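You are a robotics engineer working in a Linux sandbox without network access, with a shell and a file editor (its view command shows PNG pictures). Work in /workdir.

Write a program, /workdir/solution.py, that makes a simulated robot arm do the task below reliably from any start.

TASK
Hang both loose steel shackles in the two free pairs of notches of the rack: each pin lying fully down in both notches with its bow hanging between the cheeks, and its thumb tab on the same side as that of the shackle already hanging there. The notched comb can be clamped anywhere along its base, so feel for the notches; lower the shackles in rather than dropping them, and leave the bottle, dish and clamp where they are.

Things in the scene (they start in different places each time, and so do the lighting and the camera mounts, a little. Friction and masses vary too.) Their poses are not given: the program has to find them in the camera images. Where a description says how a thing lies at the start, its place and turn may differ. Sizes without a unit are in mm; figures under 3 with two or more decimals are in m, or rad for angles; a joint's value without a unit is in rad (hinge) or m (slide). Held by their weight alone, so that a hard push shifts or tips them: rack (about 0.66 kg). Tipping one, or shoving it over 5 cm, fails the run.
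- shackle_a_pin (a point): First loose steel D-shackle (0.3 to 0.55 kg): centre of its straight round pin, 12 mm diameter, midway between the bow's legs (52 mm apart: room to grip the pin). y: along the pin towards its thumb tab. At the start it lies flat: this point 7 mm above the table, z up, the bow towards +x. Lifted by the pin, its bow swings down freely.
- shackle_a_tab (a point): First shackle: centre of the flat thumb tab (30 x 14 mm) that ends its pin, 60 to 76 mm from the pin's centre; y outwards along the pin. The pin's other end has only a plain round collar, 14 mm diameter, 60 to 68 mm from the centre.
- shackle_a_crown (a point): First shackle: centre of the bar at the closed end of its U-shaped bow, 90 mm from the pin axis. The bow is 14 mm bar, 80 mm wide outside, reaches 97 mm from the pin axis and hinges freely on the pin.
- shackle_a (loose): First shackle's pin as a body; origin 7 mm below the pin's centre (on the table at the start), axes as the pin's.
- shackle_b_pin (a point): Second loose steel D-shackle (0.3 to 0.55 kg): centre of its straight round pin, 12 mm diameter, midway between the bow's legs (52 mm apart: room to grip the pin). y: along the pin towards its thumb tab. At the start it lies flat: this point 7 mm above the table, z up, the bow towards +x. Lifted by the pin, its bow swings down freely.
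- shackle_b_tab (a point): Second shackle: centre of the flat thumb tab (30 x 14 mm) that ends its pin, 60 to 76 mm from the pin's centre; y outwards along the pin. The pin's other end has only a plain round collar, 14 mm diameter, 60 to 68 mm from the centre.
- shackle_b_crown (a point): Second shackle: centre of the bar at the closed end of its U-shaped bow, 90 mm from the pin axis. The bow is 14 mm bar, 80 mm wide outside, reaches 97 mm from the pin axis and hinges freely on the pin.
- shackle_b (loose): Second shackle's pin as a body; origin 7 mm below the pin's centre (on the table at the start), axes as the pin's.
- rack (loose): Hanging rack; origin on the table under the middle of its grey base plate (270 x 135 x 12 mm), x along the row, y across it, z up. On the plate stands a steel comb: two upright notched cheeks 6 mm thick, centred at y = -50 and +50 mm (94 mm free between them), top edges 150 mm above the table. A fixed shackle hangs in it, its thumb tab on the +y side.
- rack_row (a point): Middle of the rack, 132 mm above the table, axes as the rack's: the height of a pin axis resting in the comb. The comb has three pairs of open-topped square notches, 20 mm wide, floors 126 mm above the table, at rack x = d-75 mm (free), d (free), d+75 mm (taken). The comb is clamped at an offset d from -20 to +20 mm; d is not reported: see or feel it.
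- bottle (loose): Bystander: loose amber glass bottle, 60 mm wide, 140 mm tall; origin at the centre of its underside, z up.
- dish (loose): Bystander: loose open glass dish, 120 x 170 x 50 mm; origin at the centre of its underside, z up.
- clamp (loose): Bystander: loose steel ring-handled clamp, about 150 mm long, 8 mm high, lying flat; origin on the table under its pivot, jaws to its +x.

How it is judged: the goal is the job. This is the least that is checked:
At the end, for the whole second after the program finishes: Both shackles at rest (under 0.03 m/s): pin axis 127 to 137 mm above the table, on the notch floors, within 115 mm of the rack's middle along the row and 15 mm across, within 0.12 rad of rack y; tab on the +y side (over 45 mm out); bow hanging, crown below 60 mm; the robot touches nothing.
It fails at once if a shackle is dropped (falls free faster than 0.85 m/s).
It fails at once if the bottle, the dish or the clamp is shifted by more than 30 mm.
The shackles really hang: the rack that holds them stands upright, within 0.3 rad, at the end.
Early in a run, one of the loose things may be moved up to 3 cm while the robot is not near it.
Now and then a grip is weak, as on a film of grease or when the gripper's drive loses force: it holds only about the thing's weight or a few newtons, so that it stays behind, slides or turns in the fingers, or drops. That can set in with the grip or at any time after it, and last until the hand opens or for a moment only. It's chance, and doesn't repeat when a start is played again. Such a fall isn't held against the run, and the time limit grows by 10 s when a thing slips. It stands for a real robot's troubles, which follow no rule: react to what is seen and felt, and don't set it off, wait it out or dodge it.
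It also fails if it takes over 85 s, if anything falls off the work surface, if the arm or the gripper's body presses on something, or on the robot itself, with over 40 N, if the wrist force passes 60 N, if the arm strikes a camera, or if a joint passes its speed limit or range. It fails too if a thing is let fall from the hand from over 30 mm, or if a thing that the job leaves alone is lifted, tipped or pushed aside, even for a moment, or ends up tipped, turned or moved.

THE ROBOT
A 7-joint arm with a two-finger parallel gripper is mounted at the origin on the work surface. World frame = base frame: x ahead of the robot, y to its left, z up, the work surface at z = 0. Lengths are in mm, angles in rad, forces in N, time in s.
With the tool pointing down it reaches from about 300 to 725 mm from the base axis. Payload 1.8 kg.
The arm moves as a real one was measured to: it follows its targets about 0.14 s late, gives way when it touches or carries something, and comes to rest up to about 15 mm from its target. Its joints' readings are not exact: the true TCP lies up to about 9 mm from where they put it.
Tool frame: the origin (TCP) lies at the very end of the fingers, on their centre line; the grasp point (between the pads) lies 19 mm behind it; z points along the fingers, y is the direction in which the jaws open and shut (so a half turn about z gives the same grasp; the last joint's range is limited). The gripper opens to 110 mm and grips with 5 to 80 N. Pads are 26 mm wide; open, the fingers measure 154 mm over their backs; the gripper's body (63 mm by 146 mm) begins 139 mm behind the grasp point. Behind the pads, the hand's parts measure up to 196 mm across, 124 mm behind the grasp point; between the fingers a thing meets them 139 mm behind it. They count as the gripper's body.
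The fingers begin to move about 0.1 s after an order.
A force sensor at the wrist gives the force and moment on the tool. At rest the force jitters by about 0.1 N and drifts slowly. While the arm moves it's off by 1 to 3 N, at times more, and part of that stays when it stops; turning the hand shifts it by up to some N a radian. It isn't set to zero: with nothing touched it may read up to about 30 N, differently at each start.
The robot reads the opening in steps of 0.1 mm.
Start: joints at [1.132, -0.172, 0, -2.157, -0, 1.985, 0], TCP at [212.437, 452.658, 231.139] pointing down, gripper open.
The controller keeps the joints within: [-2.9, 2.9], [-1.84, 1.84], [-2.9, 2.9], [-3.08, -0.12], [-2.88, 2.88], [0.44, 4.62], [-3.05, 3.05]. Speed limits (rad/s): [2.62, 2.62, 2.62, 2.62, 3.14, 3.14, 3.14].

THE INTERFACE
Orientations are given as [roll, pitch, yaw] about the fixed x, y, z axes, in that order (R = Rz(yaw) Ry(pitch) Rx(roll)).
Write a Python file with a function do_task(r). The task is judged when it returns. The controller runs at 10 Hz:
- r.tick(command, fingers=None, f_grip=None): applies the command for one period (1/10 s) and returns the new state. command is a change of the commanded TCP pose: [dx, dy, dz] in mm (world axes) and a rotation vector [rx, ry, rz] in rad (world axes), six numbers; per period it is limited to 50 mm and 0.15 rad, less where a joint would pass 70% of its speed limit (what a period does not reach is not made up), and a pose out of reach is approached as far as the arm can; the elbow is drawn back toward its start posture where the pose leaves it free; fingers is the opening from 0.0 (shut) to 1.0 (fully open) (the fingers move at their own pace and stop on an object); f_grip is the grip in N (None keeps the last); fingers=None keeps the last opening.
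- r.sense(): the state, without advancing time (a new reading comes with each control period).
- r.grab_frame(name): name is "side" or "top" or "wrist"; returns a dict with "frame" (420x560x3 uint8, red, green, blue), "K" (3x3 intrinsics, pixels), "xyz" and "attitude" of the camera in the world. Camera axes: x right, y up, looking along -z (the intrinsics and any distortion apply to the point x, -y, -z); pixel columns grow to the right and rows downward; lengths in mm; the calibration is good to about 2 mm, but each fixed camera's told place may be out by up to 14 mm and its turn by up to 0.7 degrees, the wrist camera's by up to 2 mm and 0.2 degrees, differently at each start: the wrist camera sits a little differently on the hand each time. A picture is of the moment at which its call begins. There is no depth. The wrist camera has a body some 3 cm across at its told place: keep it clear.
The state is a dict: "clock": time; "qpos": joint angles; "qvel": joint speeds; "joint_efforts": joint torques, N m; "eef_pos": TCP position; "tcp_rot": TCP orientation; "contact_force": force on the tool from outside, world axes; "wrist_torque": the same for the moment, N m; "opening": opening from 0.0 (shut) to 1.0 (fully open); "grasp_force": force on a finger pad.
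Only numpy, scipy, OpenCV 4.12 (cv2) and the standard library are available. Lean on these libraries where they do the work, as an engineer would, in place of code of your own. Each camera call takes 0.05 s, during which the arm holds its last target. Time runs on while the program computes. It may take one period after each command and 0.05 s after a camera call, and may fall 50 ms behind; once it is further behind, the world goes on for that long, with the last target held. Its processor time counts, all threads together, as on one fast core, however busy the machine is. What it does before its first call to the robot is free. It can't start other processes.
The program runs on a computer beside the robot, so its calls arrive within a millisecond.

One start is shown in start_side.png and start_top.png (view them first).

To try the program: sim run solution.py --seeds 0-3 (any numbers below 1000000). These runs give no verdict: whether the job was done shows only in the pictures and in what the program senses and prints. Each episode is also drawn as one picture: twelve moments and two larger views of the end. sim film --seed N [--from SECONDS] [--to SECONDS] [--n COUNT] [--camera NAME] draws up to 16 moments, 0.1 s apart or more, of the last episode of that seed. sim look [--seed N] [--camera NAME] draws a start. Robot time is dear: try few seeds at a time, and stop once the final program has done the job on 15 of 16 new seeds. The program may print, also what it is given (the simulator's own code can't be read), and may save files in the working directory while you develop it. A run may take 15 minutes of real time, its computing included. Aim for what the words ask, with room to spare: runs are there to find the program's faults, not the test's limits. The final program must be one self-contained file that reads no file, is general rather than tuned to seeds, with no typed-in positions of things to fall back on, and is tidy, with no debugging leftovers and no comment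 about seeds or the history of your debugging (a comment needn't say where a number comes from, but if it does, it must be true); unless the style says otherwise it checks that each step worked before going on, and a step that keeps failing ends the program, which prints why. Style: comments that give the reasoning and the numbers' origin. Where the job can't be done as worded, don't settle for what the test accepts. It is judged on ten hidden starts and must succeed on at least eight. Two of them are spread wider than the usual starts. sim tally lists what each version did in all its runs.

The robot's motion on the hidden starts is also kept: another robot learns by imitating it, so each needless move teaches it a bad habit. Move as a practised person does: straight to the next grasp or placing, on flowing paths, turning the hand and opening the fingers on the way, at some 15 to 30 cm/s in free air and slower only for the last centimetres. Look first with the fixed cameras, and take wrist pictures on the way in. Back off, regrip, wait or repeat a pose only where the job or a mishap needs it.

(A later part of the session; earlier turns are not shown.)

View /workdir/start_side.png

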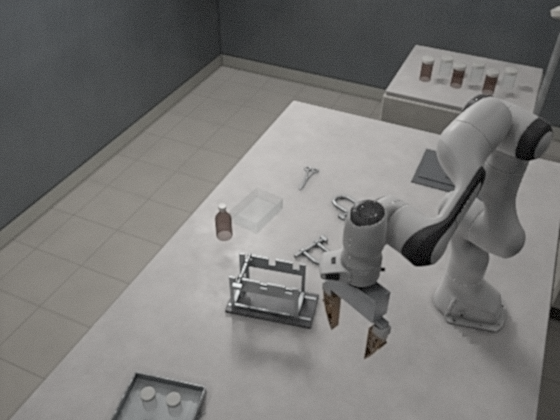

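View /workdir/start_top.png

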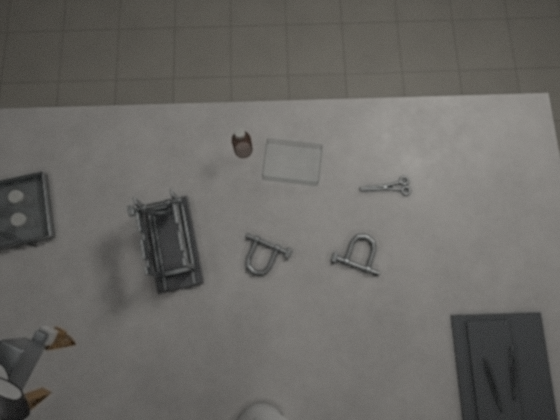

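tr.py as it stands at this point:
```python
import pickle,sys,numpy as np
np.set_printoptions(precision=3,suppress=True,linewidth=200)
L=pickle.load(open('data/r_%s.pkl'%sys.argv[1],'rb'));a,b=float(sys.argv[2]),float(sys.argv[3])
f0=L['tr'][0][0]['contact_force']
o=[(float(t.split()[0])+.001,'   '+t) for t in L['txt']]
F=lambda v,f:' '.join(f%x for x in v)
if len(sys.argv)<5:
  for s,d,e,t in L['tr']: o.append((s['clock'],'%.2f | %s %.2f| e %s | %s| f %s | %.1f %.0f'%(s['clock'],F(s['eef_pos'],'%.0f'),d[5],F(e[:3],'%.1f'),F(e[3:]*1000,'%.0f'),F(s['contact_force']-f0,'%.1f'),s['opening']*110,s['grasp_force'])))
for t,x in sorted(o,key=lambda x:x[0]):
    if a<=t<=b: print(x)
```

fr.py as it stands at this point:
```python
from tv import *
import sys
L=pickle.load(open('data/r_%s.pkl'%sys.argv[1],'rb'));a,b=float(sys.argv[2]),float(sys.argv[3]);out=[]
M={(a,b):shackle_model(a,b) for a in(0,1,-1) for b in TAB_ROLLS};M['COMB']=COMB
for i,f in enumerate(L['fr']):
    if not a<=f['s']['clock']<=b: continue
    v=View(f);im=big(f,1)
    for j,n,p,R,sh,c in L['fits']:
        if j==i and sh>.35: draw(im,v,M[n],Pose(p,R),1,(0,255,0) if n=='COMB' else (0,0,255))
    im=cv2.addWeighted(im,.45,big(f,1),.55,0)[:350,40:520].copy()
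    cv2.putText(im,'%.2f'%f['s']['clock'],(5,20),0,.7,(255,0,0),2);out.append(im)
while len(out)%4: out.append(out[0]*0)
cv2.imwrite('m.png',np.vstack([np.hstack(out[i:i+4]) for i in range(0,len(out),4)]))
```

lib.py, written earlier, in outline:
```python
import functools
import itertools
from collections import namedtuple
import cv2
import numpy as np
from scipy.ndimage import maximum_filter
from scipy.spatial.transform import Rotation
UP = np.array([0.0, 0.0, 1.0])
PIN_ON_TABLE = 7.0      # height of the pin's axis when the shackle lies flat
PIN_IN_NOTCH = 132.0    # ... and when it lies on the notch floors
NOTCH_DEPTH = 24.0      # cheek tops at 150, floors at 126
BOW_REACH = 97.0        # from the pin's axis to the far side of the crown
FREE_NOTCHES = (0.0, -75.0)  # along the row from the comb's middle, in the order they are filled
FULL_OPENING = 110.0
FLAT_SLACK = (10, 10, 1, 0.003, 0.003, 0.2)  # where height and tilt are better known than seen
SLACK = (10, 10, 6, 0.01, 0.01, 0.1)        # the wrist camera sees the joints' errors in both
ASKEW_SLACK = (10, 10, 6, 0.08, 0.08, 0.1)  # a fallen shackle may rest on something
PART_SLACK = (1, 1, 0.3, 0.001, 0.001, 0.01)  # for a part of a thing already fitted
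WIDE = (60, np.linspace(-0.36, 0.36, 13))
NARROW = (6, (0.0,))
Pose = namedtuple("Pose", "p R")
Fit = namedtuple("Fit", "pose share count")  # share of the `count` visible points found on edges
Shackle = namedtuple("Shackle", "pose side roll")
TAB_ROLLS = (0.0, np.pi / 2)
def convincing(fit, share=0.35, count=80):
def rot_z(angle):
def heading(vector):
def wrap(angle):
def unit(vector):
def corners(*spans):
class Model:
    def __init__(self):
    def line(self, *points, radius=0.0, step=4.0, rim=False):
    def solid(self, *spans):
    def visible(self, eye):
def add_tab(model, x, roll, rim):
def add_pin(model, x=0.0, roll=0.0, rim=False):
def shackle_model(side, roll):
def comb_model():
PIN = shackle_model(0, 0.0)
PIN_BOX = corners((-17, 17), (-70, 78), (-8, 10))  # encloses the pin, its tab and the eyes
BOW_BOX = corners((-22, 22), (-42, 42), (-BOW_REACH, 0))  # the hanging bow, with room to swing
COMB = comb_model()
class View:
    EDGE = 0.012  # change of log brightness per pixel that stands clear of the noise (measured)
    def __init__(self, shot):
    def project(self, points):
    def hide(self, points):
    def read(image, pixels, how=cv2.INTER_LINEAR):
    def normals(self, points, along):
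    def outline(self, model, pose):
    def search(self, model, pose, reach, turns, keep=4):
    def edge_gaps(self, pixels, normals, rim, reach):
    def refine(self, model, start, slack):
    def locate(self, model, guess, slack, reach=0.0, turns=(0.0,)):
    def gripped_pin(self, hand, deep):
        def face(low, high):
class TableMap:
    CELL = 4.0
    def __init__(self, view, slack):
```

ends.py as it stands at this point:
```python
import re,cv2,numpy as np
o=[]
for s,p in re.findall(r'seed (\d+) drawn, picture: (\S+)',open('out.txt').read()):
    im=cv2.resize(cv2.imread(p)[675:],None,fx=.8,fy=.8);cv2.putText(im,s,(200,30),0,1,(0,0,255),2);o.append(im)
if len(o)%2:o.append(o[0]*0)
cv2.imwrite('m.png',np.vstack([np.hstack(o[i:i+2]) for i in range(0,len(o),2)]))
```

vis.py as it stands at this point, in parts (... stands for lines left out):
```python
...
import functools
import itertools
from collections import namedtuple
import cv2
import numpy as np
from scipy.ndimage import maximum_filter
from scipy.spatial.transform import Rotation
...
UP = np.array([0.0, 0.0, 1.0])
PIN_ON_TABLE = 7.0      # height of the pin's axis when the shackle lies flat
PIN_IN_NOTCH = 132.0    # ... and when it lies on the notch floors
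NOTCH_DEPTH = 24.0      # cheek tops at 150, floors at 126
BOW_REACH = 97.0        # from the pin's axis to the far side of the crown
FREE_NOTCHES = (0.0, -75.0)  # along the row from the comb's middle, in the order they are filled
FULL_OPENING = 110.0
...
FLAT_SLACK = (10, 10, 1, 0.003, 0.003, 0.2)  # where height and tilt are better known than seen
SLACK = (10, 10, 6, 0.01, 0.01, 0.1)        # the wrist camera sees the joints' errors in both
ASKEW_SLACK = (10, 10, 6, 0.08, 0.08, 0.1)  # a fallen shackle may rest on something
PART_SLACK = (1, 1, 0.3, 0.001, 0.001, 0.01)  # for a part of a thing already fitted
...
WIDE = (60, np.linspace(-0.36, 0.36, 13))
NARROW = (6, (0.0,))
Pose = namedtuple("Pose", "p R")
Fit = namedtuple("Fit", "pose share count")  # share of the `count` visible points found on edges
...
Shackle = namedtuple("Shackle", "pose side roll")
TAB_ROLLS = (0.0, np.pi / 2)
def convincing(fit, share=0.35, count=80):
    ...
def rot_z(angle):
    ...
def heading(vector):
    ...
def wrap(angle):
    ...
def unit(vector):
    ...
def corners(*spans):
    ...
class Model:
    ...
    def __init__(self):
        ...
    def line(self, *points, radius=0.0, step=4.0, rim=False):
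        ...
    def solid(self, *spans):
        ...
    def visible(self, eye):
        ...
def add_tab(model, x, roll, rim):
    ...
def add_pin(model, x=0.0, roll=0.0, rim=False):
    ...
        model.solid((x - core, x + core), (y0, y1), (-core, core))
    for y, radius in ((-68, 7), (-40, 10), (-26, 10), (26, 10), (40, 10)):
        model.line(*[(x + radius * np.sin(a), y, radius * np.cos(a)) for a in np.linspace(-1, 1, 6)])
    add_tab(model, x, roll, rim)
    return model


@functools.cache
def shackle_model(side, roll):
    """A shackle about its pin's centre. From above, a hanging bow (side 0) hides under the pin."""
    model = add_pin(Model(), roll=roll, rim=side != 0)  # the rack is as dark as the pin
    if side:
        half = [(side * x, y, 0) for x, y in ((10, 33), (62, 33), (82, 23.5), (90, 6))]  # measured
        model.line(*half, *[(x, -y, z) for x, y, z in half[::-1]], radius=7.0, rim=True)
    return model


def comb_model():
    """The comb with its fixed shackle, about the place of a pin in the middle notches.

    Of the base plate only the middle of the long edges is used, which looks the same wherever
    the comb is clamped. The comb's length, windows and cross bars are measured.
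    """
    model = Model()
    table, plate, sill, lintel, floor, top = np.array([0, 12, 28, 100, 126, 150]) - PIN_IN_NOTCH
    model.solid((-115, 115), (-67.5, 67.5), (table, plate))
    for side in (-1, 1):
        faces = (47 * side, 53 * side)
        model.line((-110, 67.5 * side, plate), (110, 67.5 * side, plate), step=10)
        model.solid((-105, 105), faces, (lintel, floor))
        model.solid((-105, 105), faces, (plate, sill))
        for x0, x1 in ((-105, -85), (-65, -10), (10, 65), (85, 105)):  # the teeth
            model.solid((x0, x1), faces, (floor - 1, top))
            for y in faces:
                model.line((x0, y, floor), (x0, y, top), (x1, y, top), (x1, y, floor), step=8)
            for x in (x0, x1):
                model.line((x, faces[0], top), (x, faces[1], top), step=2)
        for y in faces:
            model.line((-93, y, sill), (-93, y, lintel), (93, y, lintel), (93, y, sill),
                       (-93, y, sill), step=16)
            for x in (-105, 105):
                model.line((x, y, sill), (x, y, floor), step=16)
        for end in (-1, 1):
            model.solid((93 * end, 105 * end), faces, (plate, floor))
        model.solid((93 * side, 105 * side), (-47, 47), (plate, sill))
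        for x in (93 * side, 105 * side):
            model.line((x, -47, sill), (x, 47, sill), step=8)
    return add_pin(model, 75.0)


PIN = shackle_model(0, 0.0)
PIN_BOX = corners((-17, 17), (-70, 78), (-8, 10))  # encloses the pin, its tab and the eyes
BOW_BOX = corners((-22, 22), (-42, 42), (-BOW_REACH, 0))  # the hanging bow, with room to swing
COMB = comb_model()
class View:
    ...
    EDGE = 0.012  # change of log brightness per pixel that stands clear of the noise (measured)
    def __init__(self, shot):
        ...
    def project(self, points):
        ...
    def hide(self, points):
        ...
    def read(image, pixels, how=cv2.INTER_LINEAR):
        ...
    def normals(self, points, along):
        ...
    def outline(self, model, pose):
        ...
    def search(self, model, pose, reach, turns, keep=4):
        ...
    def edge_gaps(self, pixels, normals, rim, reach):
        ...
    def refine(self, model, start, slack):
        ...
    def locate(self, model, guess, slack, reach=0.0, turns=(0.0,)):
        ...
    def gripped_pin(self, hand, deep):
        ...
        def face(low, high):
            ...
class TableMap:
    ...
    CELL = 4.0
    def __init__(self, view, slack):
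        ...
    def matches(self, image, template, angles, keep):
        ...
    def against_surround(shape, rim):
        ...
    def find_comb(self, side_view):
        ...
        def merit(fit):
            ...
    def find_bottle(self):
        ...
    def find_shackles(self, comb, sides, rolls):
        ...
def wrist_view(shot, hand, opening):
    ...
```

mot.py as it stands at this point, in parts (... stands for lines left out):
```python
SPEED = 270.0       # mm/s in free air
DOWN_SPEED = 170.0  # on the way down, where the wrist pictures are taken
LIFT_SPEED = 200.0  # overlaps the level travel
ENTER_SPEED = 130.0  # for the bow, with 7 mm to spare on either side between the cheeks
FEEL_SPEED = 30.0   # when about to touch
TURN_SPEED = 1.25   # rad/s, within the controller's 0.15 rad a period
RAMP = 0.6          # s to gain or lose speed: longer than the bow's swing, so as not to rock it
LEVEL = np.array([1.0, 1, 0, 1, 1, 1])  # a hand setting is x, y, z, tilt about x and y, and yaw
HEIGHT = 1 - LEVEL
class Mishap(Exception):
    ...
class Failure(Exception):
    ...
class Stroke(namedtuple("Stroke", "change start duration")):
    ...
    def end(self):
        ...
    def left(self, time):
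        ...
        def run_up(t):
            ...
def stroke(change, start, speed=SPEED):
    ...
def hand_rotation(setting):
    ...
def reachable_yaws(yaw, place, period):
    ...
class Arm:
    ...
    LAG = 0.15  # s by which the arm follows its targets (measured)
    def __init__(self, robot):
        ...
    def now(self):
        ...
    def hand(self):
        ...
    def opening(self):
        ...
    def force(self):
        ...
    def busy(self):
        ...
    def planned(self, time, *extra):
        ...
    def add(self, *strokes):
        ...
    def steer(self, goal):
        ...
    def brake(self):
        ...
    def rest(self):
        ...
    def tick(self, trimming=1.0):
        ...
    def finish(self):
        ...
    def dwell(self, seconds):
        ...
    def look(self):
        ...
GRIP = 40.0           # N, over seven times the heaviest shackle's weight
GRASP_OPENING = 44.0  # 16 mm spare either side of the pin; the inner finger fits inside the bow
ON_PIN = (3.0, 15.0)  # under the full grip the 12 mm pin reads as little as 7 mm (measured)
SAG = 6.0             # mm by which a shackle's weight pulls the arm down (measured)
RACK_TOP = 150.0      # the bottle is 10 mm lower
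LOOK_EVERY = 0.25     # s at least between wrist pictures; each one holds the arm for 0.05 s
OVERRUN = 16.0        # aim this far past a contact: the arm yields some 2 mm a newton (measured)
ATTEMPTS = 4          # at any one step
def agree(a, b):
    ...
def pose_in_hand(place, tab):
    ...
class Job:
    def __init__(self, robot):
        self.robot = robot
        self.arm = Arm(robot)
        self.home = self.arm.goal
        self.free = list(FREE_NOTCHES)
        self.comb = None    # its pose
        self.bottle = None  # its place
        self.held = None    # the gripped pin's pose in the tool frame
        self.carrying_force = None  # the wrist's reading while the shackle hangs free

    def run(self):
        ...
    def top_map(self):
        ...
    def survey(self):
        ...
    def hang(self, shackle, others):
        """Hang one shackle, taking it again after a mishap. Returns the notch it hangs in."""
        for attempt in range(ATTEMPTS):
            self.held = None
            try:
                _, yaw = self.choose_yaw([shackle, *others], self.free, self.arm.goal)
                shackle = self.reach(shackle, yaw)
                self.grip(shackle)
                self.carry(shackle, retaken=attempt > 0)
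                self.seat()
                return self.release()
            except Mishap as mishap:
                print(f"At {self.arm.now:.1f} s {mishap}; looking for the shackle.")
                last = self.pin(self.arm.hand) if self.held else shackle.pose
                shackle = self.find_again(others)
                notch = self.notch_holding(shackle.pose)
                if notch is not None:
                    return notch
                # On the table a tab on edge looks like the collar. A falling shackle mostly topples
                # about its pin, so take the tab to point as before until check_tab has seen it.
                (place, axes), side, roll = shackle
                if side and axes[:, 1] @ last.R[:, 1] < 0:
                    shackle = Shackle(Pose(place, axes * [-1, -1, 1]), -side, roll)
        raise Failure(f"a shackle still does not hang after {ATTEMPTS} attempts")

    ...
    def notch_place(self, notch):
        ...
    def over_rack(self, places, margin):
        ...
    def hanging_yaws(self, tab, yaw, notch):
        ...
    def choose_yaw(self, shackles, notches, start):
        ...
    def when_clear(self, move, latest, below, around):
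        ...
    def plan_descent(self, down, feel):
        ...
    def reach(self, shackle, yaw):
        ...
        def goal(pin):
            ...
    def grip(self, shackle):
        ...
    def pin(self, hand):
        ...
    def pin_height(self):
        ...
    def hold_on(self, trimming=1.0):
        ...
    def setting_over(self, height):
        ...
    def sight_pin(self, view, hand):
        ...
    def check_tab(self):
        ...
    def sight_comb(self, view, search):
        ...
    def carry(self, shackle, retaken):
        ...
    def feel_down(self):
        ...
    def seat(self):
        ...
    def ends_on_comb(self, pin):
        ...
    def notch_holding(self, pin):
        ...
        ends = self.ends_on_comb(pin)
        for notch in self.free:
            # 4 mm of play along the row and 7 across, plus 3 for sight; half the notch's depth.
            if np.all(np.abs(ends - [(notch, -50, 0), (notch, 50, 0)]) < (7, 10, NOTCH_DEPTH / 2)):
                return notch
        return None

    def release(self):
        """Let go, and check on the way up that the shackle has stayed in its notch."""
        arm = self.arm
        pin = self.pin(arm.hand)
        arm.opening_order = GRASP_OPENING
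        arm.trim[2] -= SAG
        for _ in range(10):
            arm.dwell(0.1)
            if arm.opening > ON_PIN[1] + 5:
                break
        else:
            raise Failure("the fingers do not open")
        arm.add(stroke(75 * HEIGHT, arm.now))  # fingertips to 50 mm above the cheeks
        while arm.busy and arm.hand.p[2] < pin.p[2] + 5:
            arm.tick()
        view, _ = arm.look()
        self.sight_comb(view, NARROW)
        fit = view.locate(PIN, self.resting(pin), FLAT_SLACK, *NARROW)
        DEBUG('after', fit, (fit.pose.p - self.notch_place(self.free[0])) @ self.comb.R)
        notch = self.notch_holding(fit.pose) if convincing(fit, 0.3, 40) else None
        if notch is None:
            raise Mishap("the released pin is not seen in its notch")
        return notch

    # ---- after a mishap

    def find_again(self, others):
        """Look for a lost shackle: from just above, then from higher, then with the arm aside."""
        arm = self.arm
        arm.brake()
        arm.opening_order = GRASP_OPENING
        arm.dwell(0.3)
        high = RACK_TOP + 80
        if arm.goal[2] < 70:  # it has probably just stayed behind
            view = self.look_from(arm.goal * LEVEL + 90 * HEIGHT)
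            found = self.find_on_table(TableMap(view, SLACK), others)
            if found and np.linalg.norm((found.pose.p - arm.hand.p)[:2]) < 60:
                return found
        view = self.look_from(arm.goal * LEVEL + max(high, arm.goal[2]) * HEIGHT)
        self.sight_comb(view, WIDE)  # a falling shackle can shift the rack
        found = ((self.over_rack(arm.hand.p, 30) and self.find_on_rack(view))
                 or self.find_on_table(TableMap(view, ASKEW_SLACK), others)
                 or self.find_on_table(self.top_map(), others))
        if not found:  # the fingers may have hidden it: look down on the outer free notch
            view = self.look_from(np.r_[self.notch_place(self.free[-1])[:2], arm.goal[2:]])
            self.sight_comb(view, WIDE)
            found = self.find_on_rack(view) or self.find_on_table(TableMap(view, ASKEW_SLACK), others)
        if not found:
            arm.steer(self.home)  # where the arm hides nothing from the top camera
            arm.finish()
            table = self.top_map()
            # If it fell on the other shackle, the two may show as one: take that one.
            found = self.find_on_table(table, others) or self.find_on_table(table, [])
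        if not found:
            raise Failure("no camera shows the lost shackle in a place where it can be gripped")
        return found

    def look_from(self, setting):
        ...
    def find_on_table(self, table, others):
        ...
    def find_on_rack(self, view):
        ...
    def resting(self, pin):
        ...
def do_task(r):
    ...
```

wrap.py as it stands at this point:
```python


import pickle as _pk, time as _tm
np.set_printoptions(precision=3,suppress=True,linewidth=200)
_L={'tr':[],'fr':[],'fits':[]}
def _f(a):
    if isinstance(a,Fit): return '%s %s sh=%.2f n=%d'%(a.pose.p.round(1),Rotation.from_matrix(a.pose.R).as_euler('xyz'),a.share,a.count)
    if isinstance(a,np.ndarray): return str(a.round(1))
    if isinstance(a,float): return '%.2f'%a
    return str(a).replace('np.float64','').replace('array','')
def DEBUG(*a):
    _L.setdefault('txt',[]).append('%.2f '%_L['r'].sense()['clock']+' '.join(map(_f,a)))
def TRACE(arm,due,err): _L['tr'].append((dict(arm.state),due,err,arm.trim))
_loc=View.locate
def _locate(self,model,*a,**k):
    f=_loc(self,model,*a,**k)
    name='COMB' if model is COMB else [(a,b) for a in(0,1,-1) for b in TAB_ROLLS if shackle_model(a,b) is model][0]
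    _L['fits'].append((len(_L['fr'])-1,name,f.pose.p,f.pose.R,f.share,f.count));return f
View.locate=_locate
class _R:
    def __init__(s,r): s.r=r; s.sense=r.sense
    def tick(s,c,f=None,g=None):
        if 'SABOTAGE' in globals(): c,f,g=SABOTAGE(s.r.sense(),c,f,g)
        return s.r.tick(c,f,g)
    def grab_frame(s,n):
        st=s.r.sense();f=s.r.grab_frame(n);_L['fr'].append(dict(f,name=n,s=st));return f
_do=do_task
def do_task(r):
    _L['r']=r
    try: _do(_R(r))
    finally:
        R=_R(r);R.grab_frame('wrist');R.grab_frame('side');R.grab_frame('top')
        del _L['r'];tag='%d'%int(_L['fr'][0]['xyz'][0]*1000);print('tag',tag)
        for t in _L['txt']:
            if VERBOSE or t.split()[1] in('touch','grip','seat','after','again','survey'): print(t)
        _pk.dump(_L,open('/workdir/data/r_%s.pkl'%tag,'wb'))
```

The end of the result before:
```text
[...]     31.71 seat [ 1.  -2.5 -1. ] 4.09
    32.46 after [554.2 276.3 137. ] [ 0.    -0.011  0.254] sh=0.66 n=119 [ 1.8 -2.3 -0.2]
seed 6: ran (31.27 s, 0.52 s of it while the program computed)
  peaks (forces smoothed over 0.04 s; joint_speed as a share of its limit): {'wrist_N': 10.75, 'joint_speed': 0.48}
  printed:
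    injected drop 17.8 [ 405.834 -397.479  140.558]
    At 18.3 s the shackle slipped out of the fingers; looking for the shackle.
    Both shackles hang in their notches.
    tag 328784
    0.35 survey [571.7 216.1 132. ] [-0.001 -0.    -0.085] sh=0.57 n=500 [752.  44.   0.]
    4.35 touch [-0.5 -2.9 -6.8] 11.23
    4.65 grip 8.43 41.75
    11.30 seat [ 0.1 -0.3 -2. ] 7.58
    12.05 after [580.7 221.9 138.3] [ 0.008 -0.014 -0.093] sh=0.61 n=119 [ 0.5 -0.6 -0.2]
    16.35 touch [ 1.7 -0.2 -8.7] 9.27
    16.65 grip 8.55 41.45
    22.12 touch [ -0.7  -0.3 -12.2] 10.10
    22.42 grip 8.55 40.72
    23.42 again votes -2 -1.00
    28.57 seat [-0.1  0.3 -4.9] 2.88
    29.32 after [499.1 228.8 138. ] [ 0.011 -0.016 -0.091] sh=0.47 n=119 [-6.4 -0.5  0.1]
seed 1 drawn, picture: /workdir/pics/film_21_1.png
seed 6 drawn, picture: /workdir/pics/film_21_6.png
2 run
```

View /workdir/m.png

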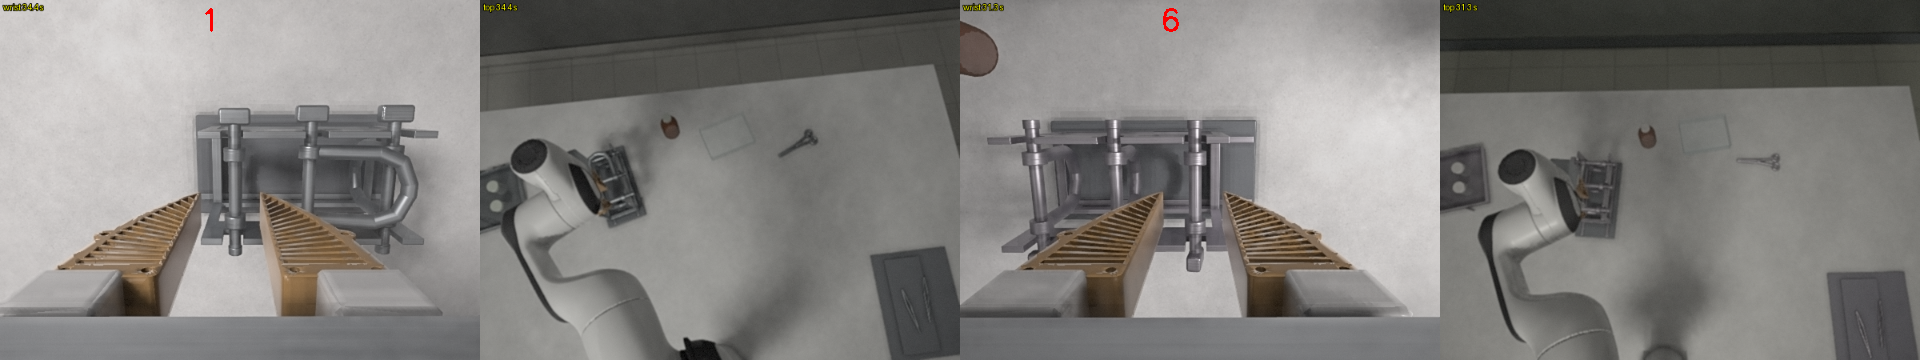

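```bash
cd /workdir; cp data/r_332518.pkl old/bow.pkl; python3 tr.py 332518 13 20.7; python3 fr.py 332518 12 21; sim film --seed 1 --from 14 --to 20 --n 16 --camera wrist
```

View /workdir/m.png

```text
13.01 | 718 134 6 -0.98| e 1.9 0.3 -6.7 | 0 1 -1| f -2.8 -0.2 5.0 | 44.0 2
   13.01 touch [-1.6  0.9 -5.9] 4.81
13.11 | 718 134 6 -0.98| e 1.8 0.3 -0.0 | 0 1 -1| f -3.5 0.2 4.7 | 44.0 2
13.21 | 718 135 7 -0.98| e 1.4 -0.3 -0.7 | -1 1 -1| f -3.2 -1.2 1.3 | 18.1 1
13.31 | 719 135 7 -0.98| e 0.8 -0.8 -0.7 | -3 3 0| f -0.5 0.8 -1.3 | 8.4 40
   13.31 grip 8.43 40.00
13.41 | 719 135 7 -0.98| e 0.8 -0.8 -0.7 | -3 3 0| f -1.1 0.6 -1.5 | 8.4 40
13.51 | 719 135 7 -0.98| e 0.6 -0.8 -1.0 | -3 3 0| f -1.5 0.7 -2.1 | 8.4 40
13.61 | 719 135 8 -0.98| e 0.7 -0.7 -0.3 | -3 2 0| f -1.2 0.2 -3.6 | 8.4 40
13.71 | 719 135 10 -0.98| e 0.2 -0.8 2.3 | -2 0 0| f -1.6 0.5 -5.4 | 8.4 40
13.81 | 721 135 16 -0.98| e -1.2 -1.0 6.2 | -2 -0 1| f -0.5 -0.3 -6.6 | 8.4 40
13.91 | 722 136 28 -0.98| e -2.6 -1.2 8.9 | -3 -1 1| f -0.4 0.2 -6.2 | 8.4 40
14.01 | 723 136 47 -0.98| e -3.4 -1.4 8.7 | -3 -0 1| f -0.4 -0.5 -5.7 | 8.4 40
14.11 | 723 136 70 -0.98| e -3.2 -1.4 5.9 | -3 1 0| f -0.5 0.1 -4.2 | 8.4 40
   14.16 held -7.50 -2.50 [15.5  0.6 30.2]
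14.26 | 721 136 103 -0.98| e -1.6 -1.2 2.9 | -4 3 0| f -1.6 -0.6 -2.8 | 8.4 40
   14.31 held -7.50 -2.50 [19.8  0.5 39.8]
   14.31 again votes 2 -1.00
14.41 | 718 135 132 -0.98| e 1.1 -0.9 4.0 | -4 -1 -0| f -1.4 1.3 -4.6 | 8.4 40
   14.46 held -7.50 -2.50 [23.   0.3 31.3]
14.56 | 717 135 160 -0.98| e 2.3 -0.9 5.4 | -3 -5 -1| f -1.6 1.8 -6.0 | 8.4 40
14.66 | 717 136 181 -0.98| e 2.4 -1.0 4.5 | -3 -7 -1| f -0.1 0.4 -4.5 | 8.4 40
14.76 | 718 136 204 -0.98| e 1.7 -1.2 1.8 | -4 -5 -1| f 0.3 1.2 -4.6 | 8.4 40
14.86 | 718 136 226 -0.98| e 1.8 -1.3 -0.7 | -4 -2 -2| f -0.6 0.3 -2.1 | 8.4 40
14.96 | 716 136 246 -0.97| e 3.5 -1.0 -3.1 | -4 -1 -5| f -1.8 -0.7 -4.1 | 8.4 40
15.06 | 714 136 260 -0.95| e 5.0 -0.6 -5.4 | -5 -2 -12| f -1.0 0.8 -2.4 | 8.4 40
15.16 | 713 140 269 -0.91| e 4.4 -1.3 -6.2 | -9 -2 -17| f -1.5 -0.4 -2.8 | 8.4 40
15.26 | 713 147 270 -0.83| e 1.6 -3.0 -4.5 | -15 -1 -18| f -0.5 1.1 -3.6 | 8.4 40
15.36 | 712 154 267 -0.72| e -0.2 -3.5 -1.0 | -17 -6 -15| f -0.5 -0.9 -4.6 | 8.4 40
15.46 | 709 161 264 -0.60| e -2.0 -3.1 1.9 | -17 -10 -8| f -1.7 0.1 -4.6 | 8.4 40
15.56 | 708 169 263 -0.48| e -4.4 -3.2 3.7 | -17 -11 -4| f -1.1 -0.3 -4.2 | 8.4 40
15.66 | 706 177 262 -0.35| e -6.9 -3.7 4.5 | -19 -9 -2| f -1.5 1.1 -5.2 | 8.4 40
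15.76 | 703 185 262 -0.23| e -8.1 -3.9 4.0 | -20 -8 -1| f -0.5 1.1 -6.5 | 8.4 40
15.86 | 699 193 264 -0.10| e -7.7 -3.9 2.4 | -19 -8 -0| f -1.4 -0.5 -4.5 | 8.4 40
15.96 | 694 200 266 0.02| e -6.4 -4.0 0.4 | -18 -8 -0| f -0.6 -0.7 -3.3 | 8.4 40
16.06 | 688 208 267 0.15| e -5.0 -4.0 -1.0 | -17 -7 -0| f -1.2 -1.8 -5.9 | 8.4 40
16.16 | 683 216 267 0.27| e -3.9 -3.8 -1.1 | -15 -8 -0| f -1.1 1.4 -3.6 | 8.4 40
16.26 | 678 223 266 0.40| e -2.9 -3.5 -0.1 | -13 -8 -1| f 0.1 0.6 -4.1 | 8.4 40
16.36 | 673 230 265 0.52| e -2.2 -3.0 1.1 | -12 -9 -1| f -0.8 0.3 -4.5 | 8.4 40
16.46 | 669 238 264 0.65| e -1.7 -2.6 1.7 | -10 -10 -1| f -0.4 -0.0 -5.4 | 8.4 40
16.56 | 664 245 265 0.77| e -1.2 -2.2 1.6 | -9 -11 -1| f -0.2 -0.4 -6.2 | 8.4 40
16.66 | 660 253 265 0.90| e -0.8 -2.0 0.8 | -8 -10 -1| f -0.6 -1.1 -4.4 | 8.4 40
16.76 | 655 260 266 1.02| e -0.4 -1.8 0.0 | -7 -9 -1| f -0.4 0.2 -3.6 | 8.4 40
   16.81 comb [624.4 298.4 137.9] [ 0.004 -0.012  0.253] sh=0.68 n=355 [655. 260. 266.]
16.91 | 649 271 267 1.21| e -0.3 -0.6 -0.4 | -6 -9 30| f 1.2 -0.8 -4.3 | 8.4 40
17.01 | 645 278 266 1.34| e -0.2 -0.1 0.0 | -5 -9 32| f 1.0 -0.6 -3.7 | 8.4 40
17.11 | 640 286 265 1.46| e -0.9 -1.1 0.7 | -5 -9 22| f 0.3 0.4 -4.6 | 8.4 40
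   17.16 comb [624.3 297.5 137.9] [ 0.007 -0.013  0.255] sh=0.59 n=361 [640. 286. 265.]
17.26 | 632 296 265 1.64| e -0.7 -1.0 0.8 | -4 -9 36| f -0.4 -0.7 -5.5 | 8.4 40
17.36 | 628 301 265 1.73| e 0.4 -0.3 0.4 | -2 -9 31| f 0.2 -0.5 -5.9 | 8.4 40
17.46 | 625 304 266 1.79| e 1.0 -0.7 0.1 | -2 -8 27| f 0.5 0.5 -3.7 | 8.4 40
   17.51 comb [624.4 296.8 137.9] [ 0.003 -0.014  0.253] sh=0.62 n=285 [625. 304. 266.]
17.61 | 624 307 265 1.82| e 1.3 -1.7 -0.3 | -2 -5 20| f -0.6 0.9 -3.6 | 8.4 40
17.71 | 625 307 261 1.83| e 0.2 -1.4 -0.4 | -1 -1 12| f 0.8 1.7 -3.9 | 8.4 40
17.81 | 626 305 254 1.82| e -1.6 -0.1 0.1 | 2 3 5| f 0.4 0.4 -3.7 | 8.4 40
   17.86 comb [624.4 296.8 138.1] [ 0.002 -0.014  0.253] sh=0.65 n=280 [626. 305. 254.]
17.96 | 628 302 239 1.82| e -2.9 2.2 -0.3 | 8 3 -1| f 0.6 0.7 -4.1 | 8.4 40
18.06 | 629 302 225 1.82| e -3.7 2.7 0.0 | 10 5 -2| f 1.3 1.5 -3.7 | 8.4 40
18.16 | 628 302 211 1.82| e -3.5 2.7 2.0 | 12 7 -3| f 0.7 0.7 -4.3 | 8.4 40
   18.21 comb [624.4 296.7 138.5] [ 0.002 -0.016  0.253] sh=0.62 n=271 [628. 302. 211.]
18.31 | 626 302 191 1.82| e -0.8 3.1 2.4 | 15 4 -5| f 0.6 1.0 -5.0 | 8.4 40
18.41 | 625 302 180 1.82| e 0.3 2.7 1.4 | 13 4 -4| f 1.4 -0.1 -4.6 | 8.4 40
18.51 | 624 302 170 1.82| e 1.1 3.0 1.2 | 10 3 -2| f -0.1 0.8 -4.5 | 8.4 40
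   18.56 comb [624.3 296.7 138.5] [ 0.002 -0.017  0.254] sh=0.71 n=251 [624. 302. 170.]
18.66 | 623 300 160 1.82| e 2.4 4.6 0.1 | 10 2 2| f 0.3 0.1 -4.9 | 8.4 40
18.76 | 622 300 157 1.82| e 2.5 4.9 -1.0 | 9 2 2| f 0.4 0.2 -4.1 | 8.4 40
18.86 | 622 300 154 1.82| e 2.5 4.3 -2.0 | 8 3 1| f 0.3 0.4 -4.0 | 8.4 40
18.96 | 622 301 153 1.82| e 2.6 3.3 -3.2 | 6 4 1| f 0.5 0.3 -4.3 | 8.4 40
19.06 | 622 302 151 1.82| e 2.7 2.6 -4.2 | 5 4 0| f -0.1 0.3 -3.8 | 8.4 40
19.16 | 623 303 149 1.82| e 2.0 2.1 -5.1 | 4 5 0| f -0.5 -0.1 -2.7 | 8.4 40
19.26 | 624 303 147 1.82| e 1.1 1.5 -6.3 | 3 6 0| f 0.3 0.0 -2.3 | 8.4 40
19.36 | 624 303 144 1.82| e 0.8 1.1 -6.9 | 2 5 0| f -0.0 0.5 -2.4 | 8.4 40
19.46 | 624 304 141 1.82| e 0.8 1.0 -6.8 | 2 4 0| f 0.2 0.1 -2.1 | 8.4 40
19.56 | 624 304 138 1.82| e 0.9 1.0 -6.3 | 2 2 0| f -0.0 0.3 -2.5 | 8.4 40
19.66 | 624 304 134 1.82| e 0.8 0.8 -5.8 | 2 2 0| f -1.1 0.2 -2.0 | 8.4 40
19.76 | 624 304 131 1.82| e 0.7 0.7 -5.6 | 2 1 0| f 0.2 0.2 -2.1 | 8.4 40
19.86 | 624 304 130 1.82| e 0.4 0.5 -7.7 | 1 2 0| f -0.9 -0.1 2.2 | 8.4 40
   19.86 seat [-0.5 -0.4 -1.4] 6.03
19.96 | 625 304 130 1.82| e 0.3 0.5 0.1 | 1 2 0| f -1.4 -0.1 3.2 | 8.4 40
20.06 | 625 304 130 1.82| e -0.5 0.2 -0.1 | -0 4 0| f -0.4 0.7 0.4 | 32.9 0
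20.16 | 626 304 130 1.82| e -1.1 0.1 -0.3 | -1 5 0| f 0.1 0.7 -0.1 | 42.6 0
20.26 | 627 305 131 1.82| e -1.7 0.0 -0.7 | -2 6 0| f 0.3 0.6 -0.5 | 43.9 0
20.36 | 628 305 133 1.82| e -3.1 -0.8 -0.5 | -4 9 0| f 0.1 0.7 -0.9 | 44.0 0
20.46 | 628 306 141 1.82| e -3.3 -1.1 1.3 | -3 8 1| f 1.5 0.5 -2.8 | 44.0 0
20.56 | 627 305 154 1.82| e -2.4 -0.7 2.8 | -1 5 1| f 0.2 0.1 -1.3 | 44.0 0
   20.61 comb [624.4 296.8 138. ] [ 0.002 -0.014  0.254] sh=0.71 n=303 [627. 305. 154.]
   20.61 after [623.1 296.3 137.8] [ 0.002 -0.014  0.253] sh=0.58 n=119 [-1.4 -0.1 -0.2]
picture: /workdir/pics/part_0_1.png
```

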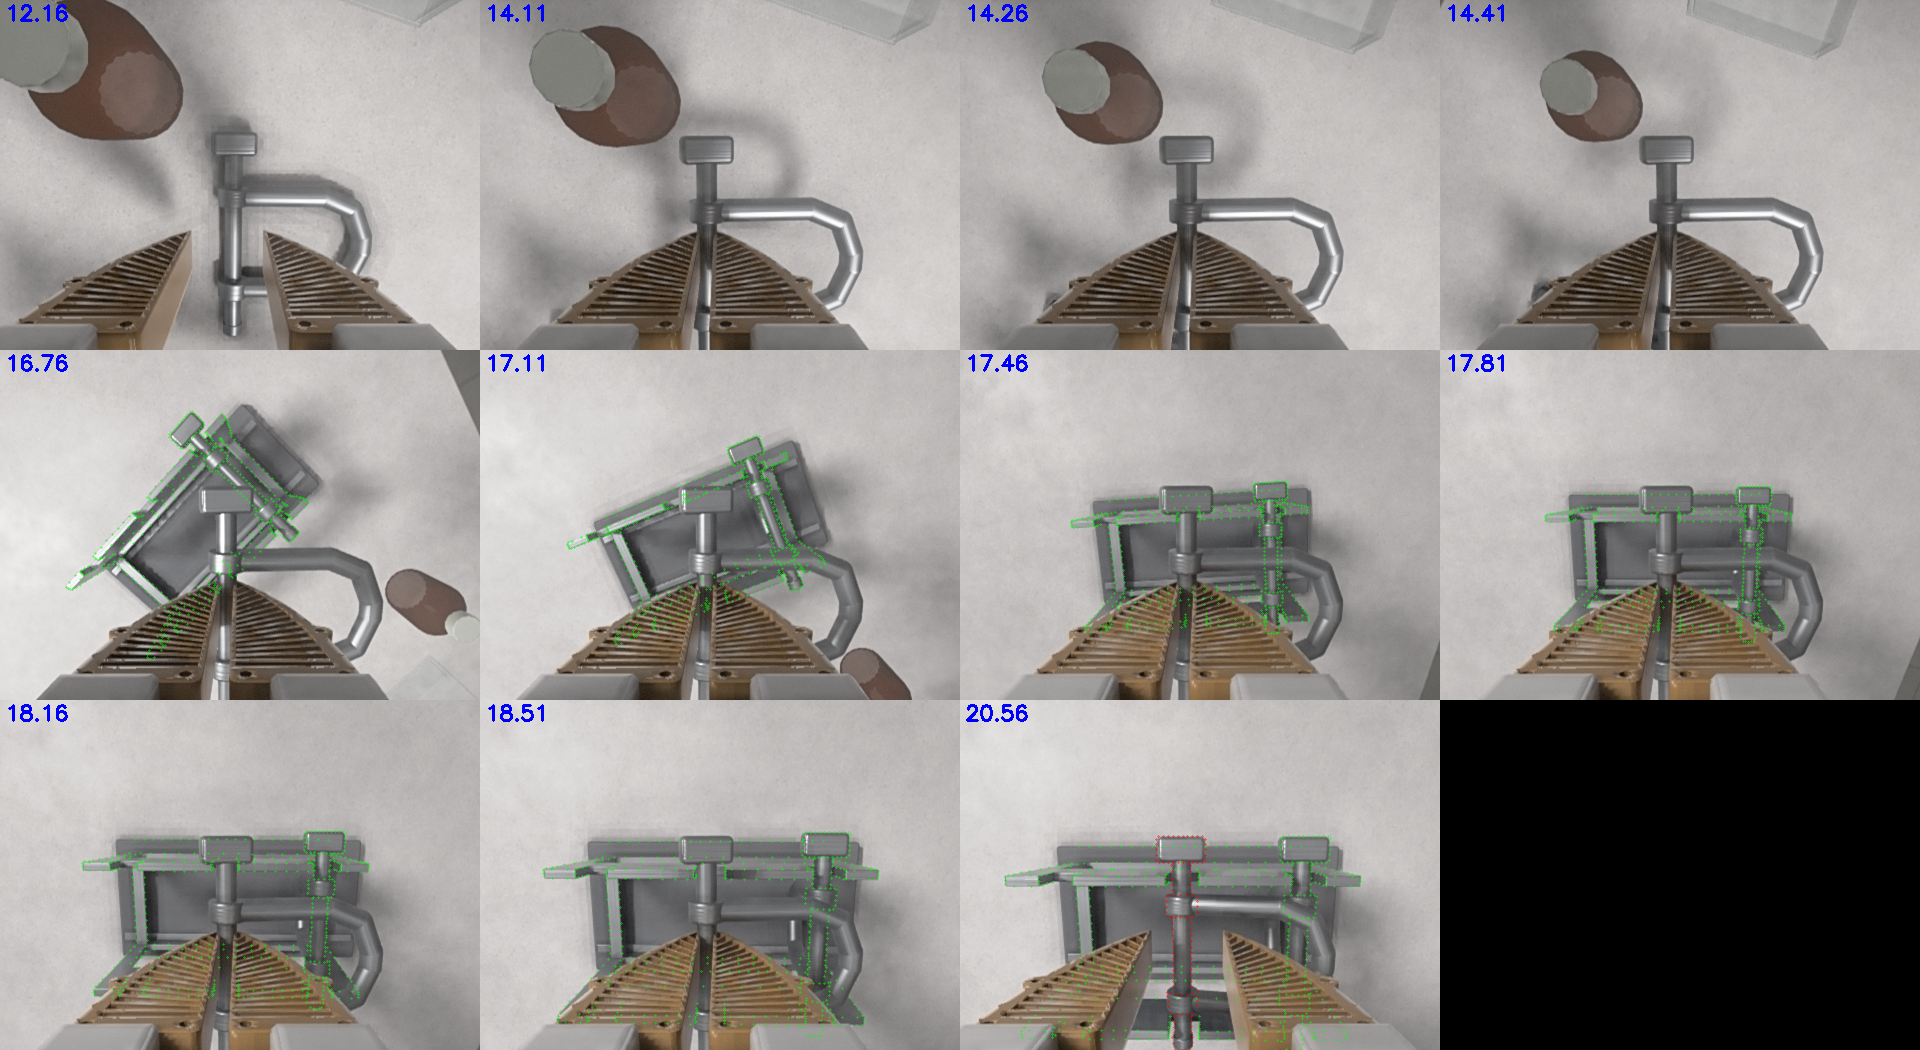

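```bash
cd /workdir; python3 - <<'E'
def rep(a,b):
    global s
    assert a in s,a
    s=s.replace(a,b)
s=open('vis.py').read()
a=s.index("@functools.cache");b=s.index("def comb_model")
s=s[:a]+'''def add_bow(model, side, rim=False):
    half = [(side * x, y, 0) for x, y in ((10, 33), (62, 33), (82, 23.5), (90, 6))]  # measured
    model.line(*half, *[(x, -y, z) for x, y, z in half[::-1]], radius=7.0, rim=rim)
    return model


@functools.cache
def shackle_model(side, roll):
    """A shackle about its pin's centre."""
    if side:
        return add_bow(add_pin(Model(), roll=roll, rim=True), side, rim=True)
    # From above, a hanging bow hides under the pin, and the rack behind is as dark as a rim.
    return add_pin(Model(), roll=roll)


'''+s[b:]
rep("PIN_BOX =","BOW = add_bow(Model(), 1)\nPIN_BOX =")
open('vis.py','w').write(s)
s=open('mot.py').read()
rep('''                self.carry(shackle, retaken=attempt > 0)
                self.seat()
                return self.release()''','''                self.carry(shackle, retaken)
                self.seat()
                return self.release(retaken)''')
rep('''            self.held = None
            try:''','''            self.held, retaken = None, attempt > 0
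            if retaken and shackle.side:
                # After a fall a bow has been seen to stay level while its pin was gripped. In the
                # outer notch it has room to swing down once the pin is let go and can roll.
                self.free.sort()
            try:''')
rep("self.notch_place(self.free[-1])","self.notch_place(min(self.free))")
rep("def release(self):","def release(self, retaken):")
rep("        fit = view.locate(PIN, self.resting(pin), FLAT_SLACK, *NARROW)\n",'''        fit = max((view.locate(shackle_model(0, roll), self.resting(pin), FLAT_SLACK, *NARROW)
                   for roll in (TAB_ROLLS if retaken else (0.0,))), key=lambda f: f.share)
''')
rep('''not seen in its notch")
        return notch
''','''not seen in its notch")
        if retaken and self.bow_on_neighbour(view, fit.pose):
            raise Failure("the bow did not swing down and lies on the next pin")
        return notch

    @staticmethod
    def bow_on_neighbour(view, pin):
        """Whether the bow shows on top of the next pin, where it would rise 15 mm in 75."""
        fits = [view.locate(BOW, Pose(pin.p, pin.R @ Rotation.from_rotvec([0, swing, 0]).as_matrix()),
                            PART_SLACK) for swing in (-0.2, np.pi + 0.2)]
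        DEBUG('again bow', *['%.2f/%d' % f[1:] for f in fits])
        return any(convincing(fit, 0.45, 40) for fit in fits)
''')
open('mot.py','w').write(s)
s=open('wrap.py').read()
rep("    name='COMB'","    if model is BOW: return f\n    name='COMB'")
open('wrap.py','w').write(s)
E
cat vis.py mot.py > lib.py; cat > ev2.py <<'E'
import builtins,pickle,glob
builtins.DEBUG=lambda *a:print(*a,end=' ')
from lib import *
for fn in sorted(glob.glob('old/*.pkl')):
    L=pickle.load(open(fn,'rb'))
    for j,n,p,R,sh,cn in L['fits']:
        f=L['fr'][j];s=f['s']
        if n in('PIN',(0,0.0)) and f['name']=='wrist' and s['eef_pos'][2]<165:
            h=Pose(s['eef_pos'],Rotation.from_euler('xyz',s['tcp_rot']).as_matrix())
            print(Job.bow_on_neighbour(wrist_view(f,h,s['opening']*110),Pose(p,R)),fn,round(s['clock'],1))
E
python3 ev2.py
(cat vis.py mot.py wrap.py sab.py; cat <<'E'
VERBOSE=0
PLAN={'315369':[lambda p,c:p[2]>8],
'332518':[lambda p,c:p[2]>240 and p[1]>150]}
E
) > dev.py; sim run dev.py --seeds 1,7 | tee out.txt; python3 ends.py
```

View /workdir/m.png

```text
again bow 0.67/63 0.05/59 True old/bow.pkl 20.6
again bow 0.20/64 0.00/60 False old/bow.pkl 32.4
again bow 0.11/65 0.08/63 False old/r_315369.pkl 19.7
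again bow 0.18/65 0.05/64 False old/r_315369.pkl 30.0
again bow 0.16/63 0.02/62 False old/r_328784.pkl 32.3
again bow 0.19/69 0.00/63 False old/r_332518.pkl 11.1
again bow 0.21/63 0.02/64 False old/r_332518.pkl 22.8
again bow 0.18/62 0.03/63 False old/r_336466.pkl 19.3
again bow 0.21/62 0.08/60 False old/r_337350.pkl 11.3
again bow 0.28/68 0.02/64 False old/r_337350.pkl 21.5
again bow 0.19/62 0.10/60 False old/r_343053.pkl 12.1
again bow 0.33/66 0.12/67 False old/r_350848.pkl 12.0
again bow 0.17/63 0.02/62 False old/r_350848.pkl 21.3
again bow 0.25/65 0.06/63 False old/r_356475.pkl 11.9
again bow 0.19/62 0.00/62 False old/r_356475.pkl 21.6
again bow 0.11/65 0.11/64 False old/r_365324.pkl 12.4
again bow 0.12/64 0.05/62 False old/r_365324.pkl 21.0
seed 1: ran (34.28 s, 0.63 s of it while the program computed)
  peaks (forces smoothed over 0.04 s; joint_speed as a share of its limit): {'wrist_N': 12.29, 'joint_speed': 0.53}
  printed:
    injected drop 7.47 [569.391 156.663 259.888]
    At 8.0 s the shackle slipped out of the fingers; looking for the shackle.
    Both shackles hang in their notches.
    tag 332518
    0.32 survey [614.2 303.9 131.9] [ 0.    -0.     0.312] sh=0.49 n=510 [784.  96.   0.]
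    4.52 touch [-1.3 -0.5 -7.3] 12.42
    4.82 grip 8.55 41.55
    12.98 touch [-0.7  0.3 -4.8] 8.53
    13.28 grip 8.43 40.09
    14.28 again votes 2 -1.00
    19.73 seat [ 0.1 -1.1 -2.1] 7.30
    20.48 after [556.  278.9 137.2] [ 0.001 -0.01   0.252] sh=0.63 n=119 [ 3.9 -0.5 -0.3]
    20.48 again bow 0.20/60 0.00/61
    24.98 touch [ 4.3  1.4 -8.7] 7.25
    25.28 grip 8.55 41.57
    31.58 seat [ 0.5 -0.3  1.5] 2.72
    32.33 after [624.9 296.8 137.9] [ 0.001 -0.012  0.251] sh=0.59 n=119 [ 0.5 -0.2 -0.3]
seed 7: ran (30.35 s, 0.55 s of it while the program computed)
  peaks (forces smoothed over 0.04 s; joint_speed as a share of its limit): {'wrist_N': 9.74, 'joint_speed': 0.51}
  printed:
    injected drop 6.21 [ 489.864 -405.76    12.626]
    At 6.7 s the shackle slipped out of the fingers; looking for the shackle.
    Both shackles hang in their notches.
    tag 315369
    0.31 survey [488.8 304.6 132. ] [-0.    -0.    -0.184] sh=0.57 n=517 [784.  84.   0.]
    5.41 touch [ 3.3  0.8 -6.8] 10.08
    5.71 grip 8.55 40.86
    10.65 touch [-0.4 -1.1 -2.2] 4.52
    10.95 grip 8.43 39.96
    11.95 again votes 2 1.00
    17.35 seat [ 0.4  0.1 -0.2] 6.51
    18.10 after [421.2 327.7 136.7] [ 0.006 -0.008 -0.194] sh=0.47 n=119 [ 1.   0.5 -0.3]
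    18.10 again bow 0.12/66 0.03/63
    21.30 touch [-1.  -1.2 -6.4] 12.06
    21.60 grip 8.43 40.00
    27.65 seat [ 0.6 -0.4  2.4] 4.74
    28.40 after [497.3 313.  137. ] [ 0.011 -0.008 -0.191] sh=0.57 n=119 [ 0.3  0.4 -0.3]
seed 1 drawn, picture: /workdir/pics/film_23_1.png
seed 7 drawn, picture: /workdir/pics/film_23_7.png
2 run
```

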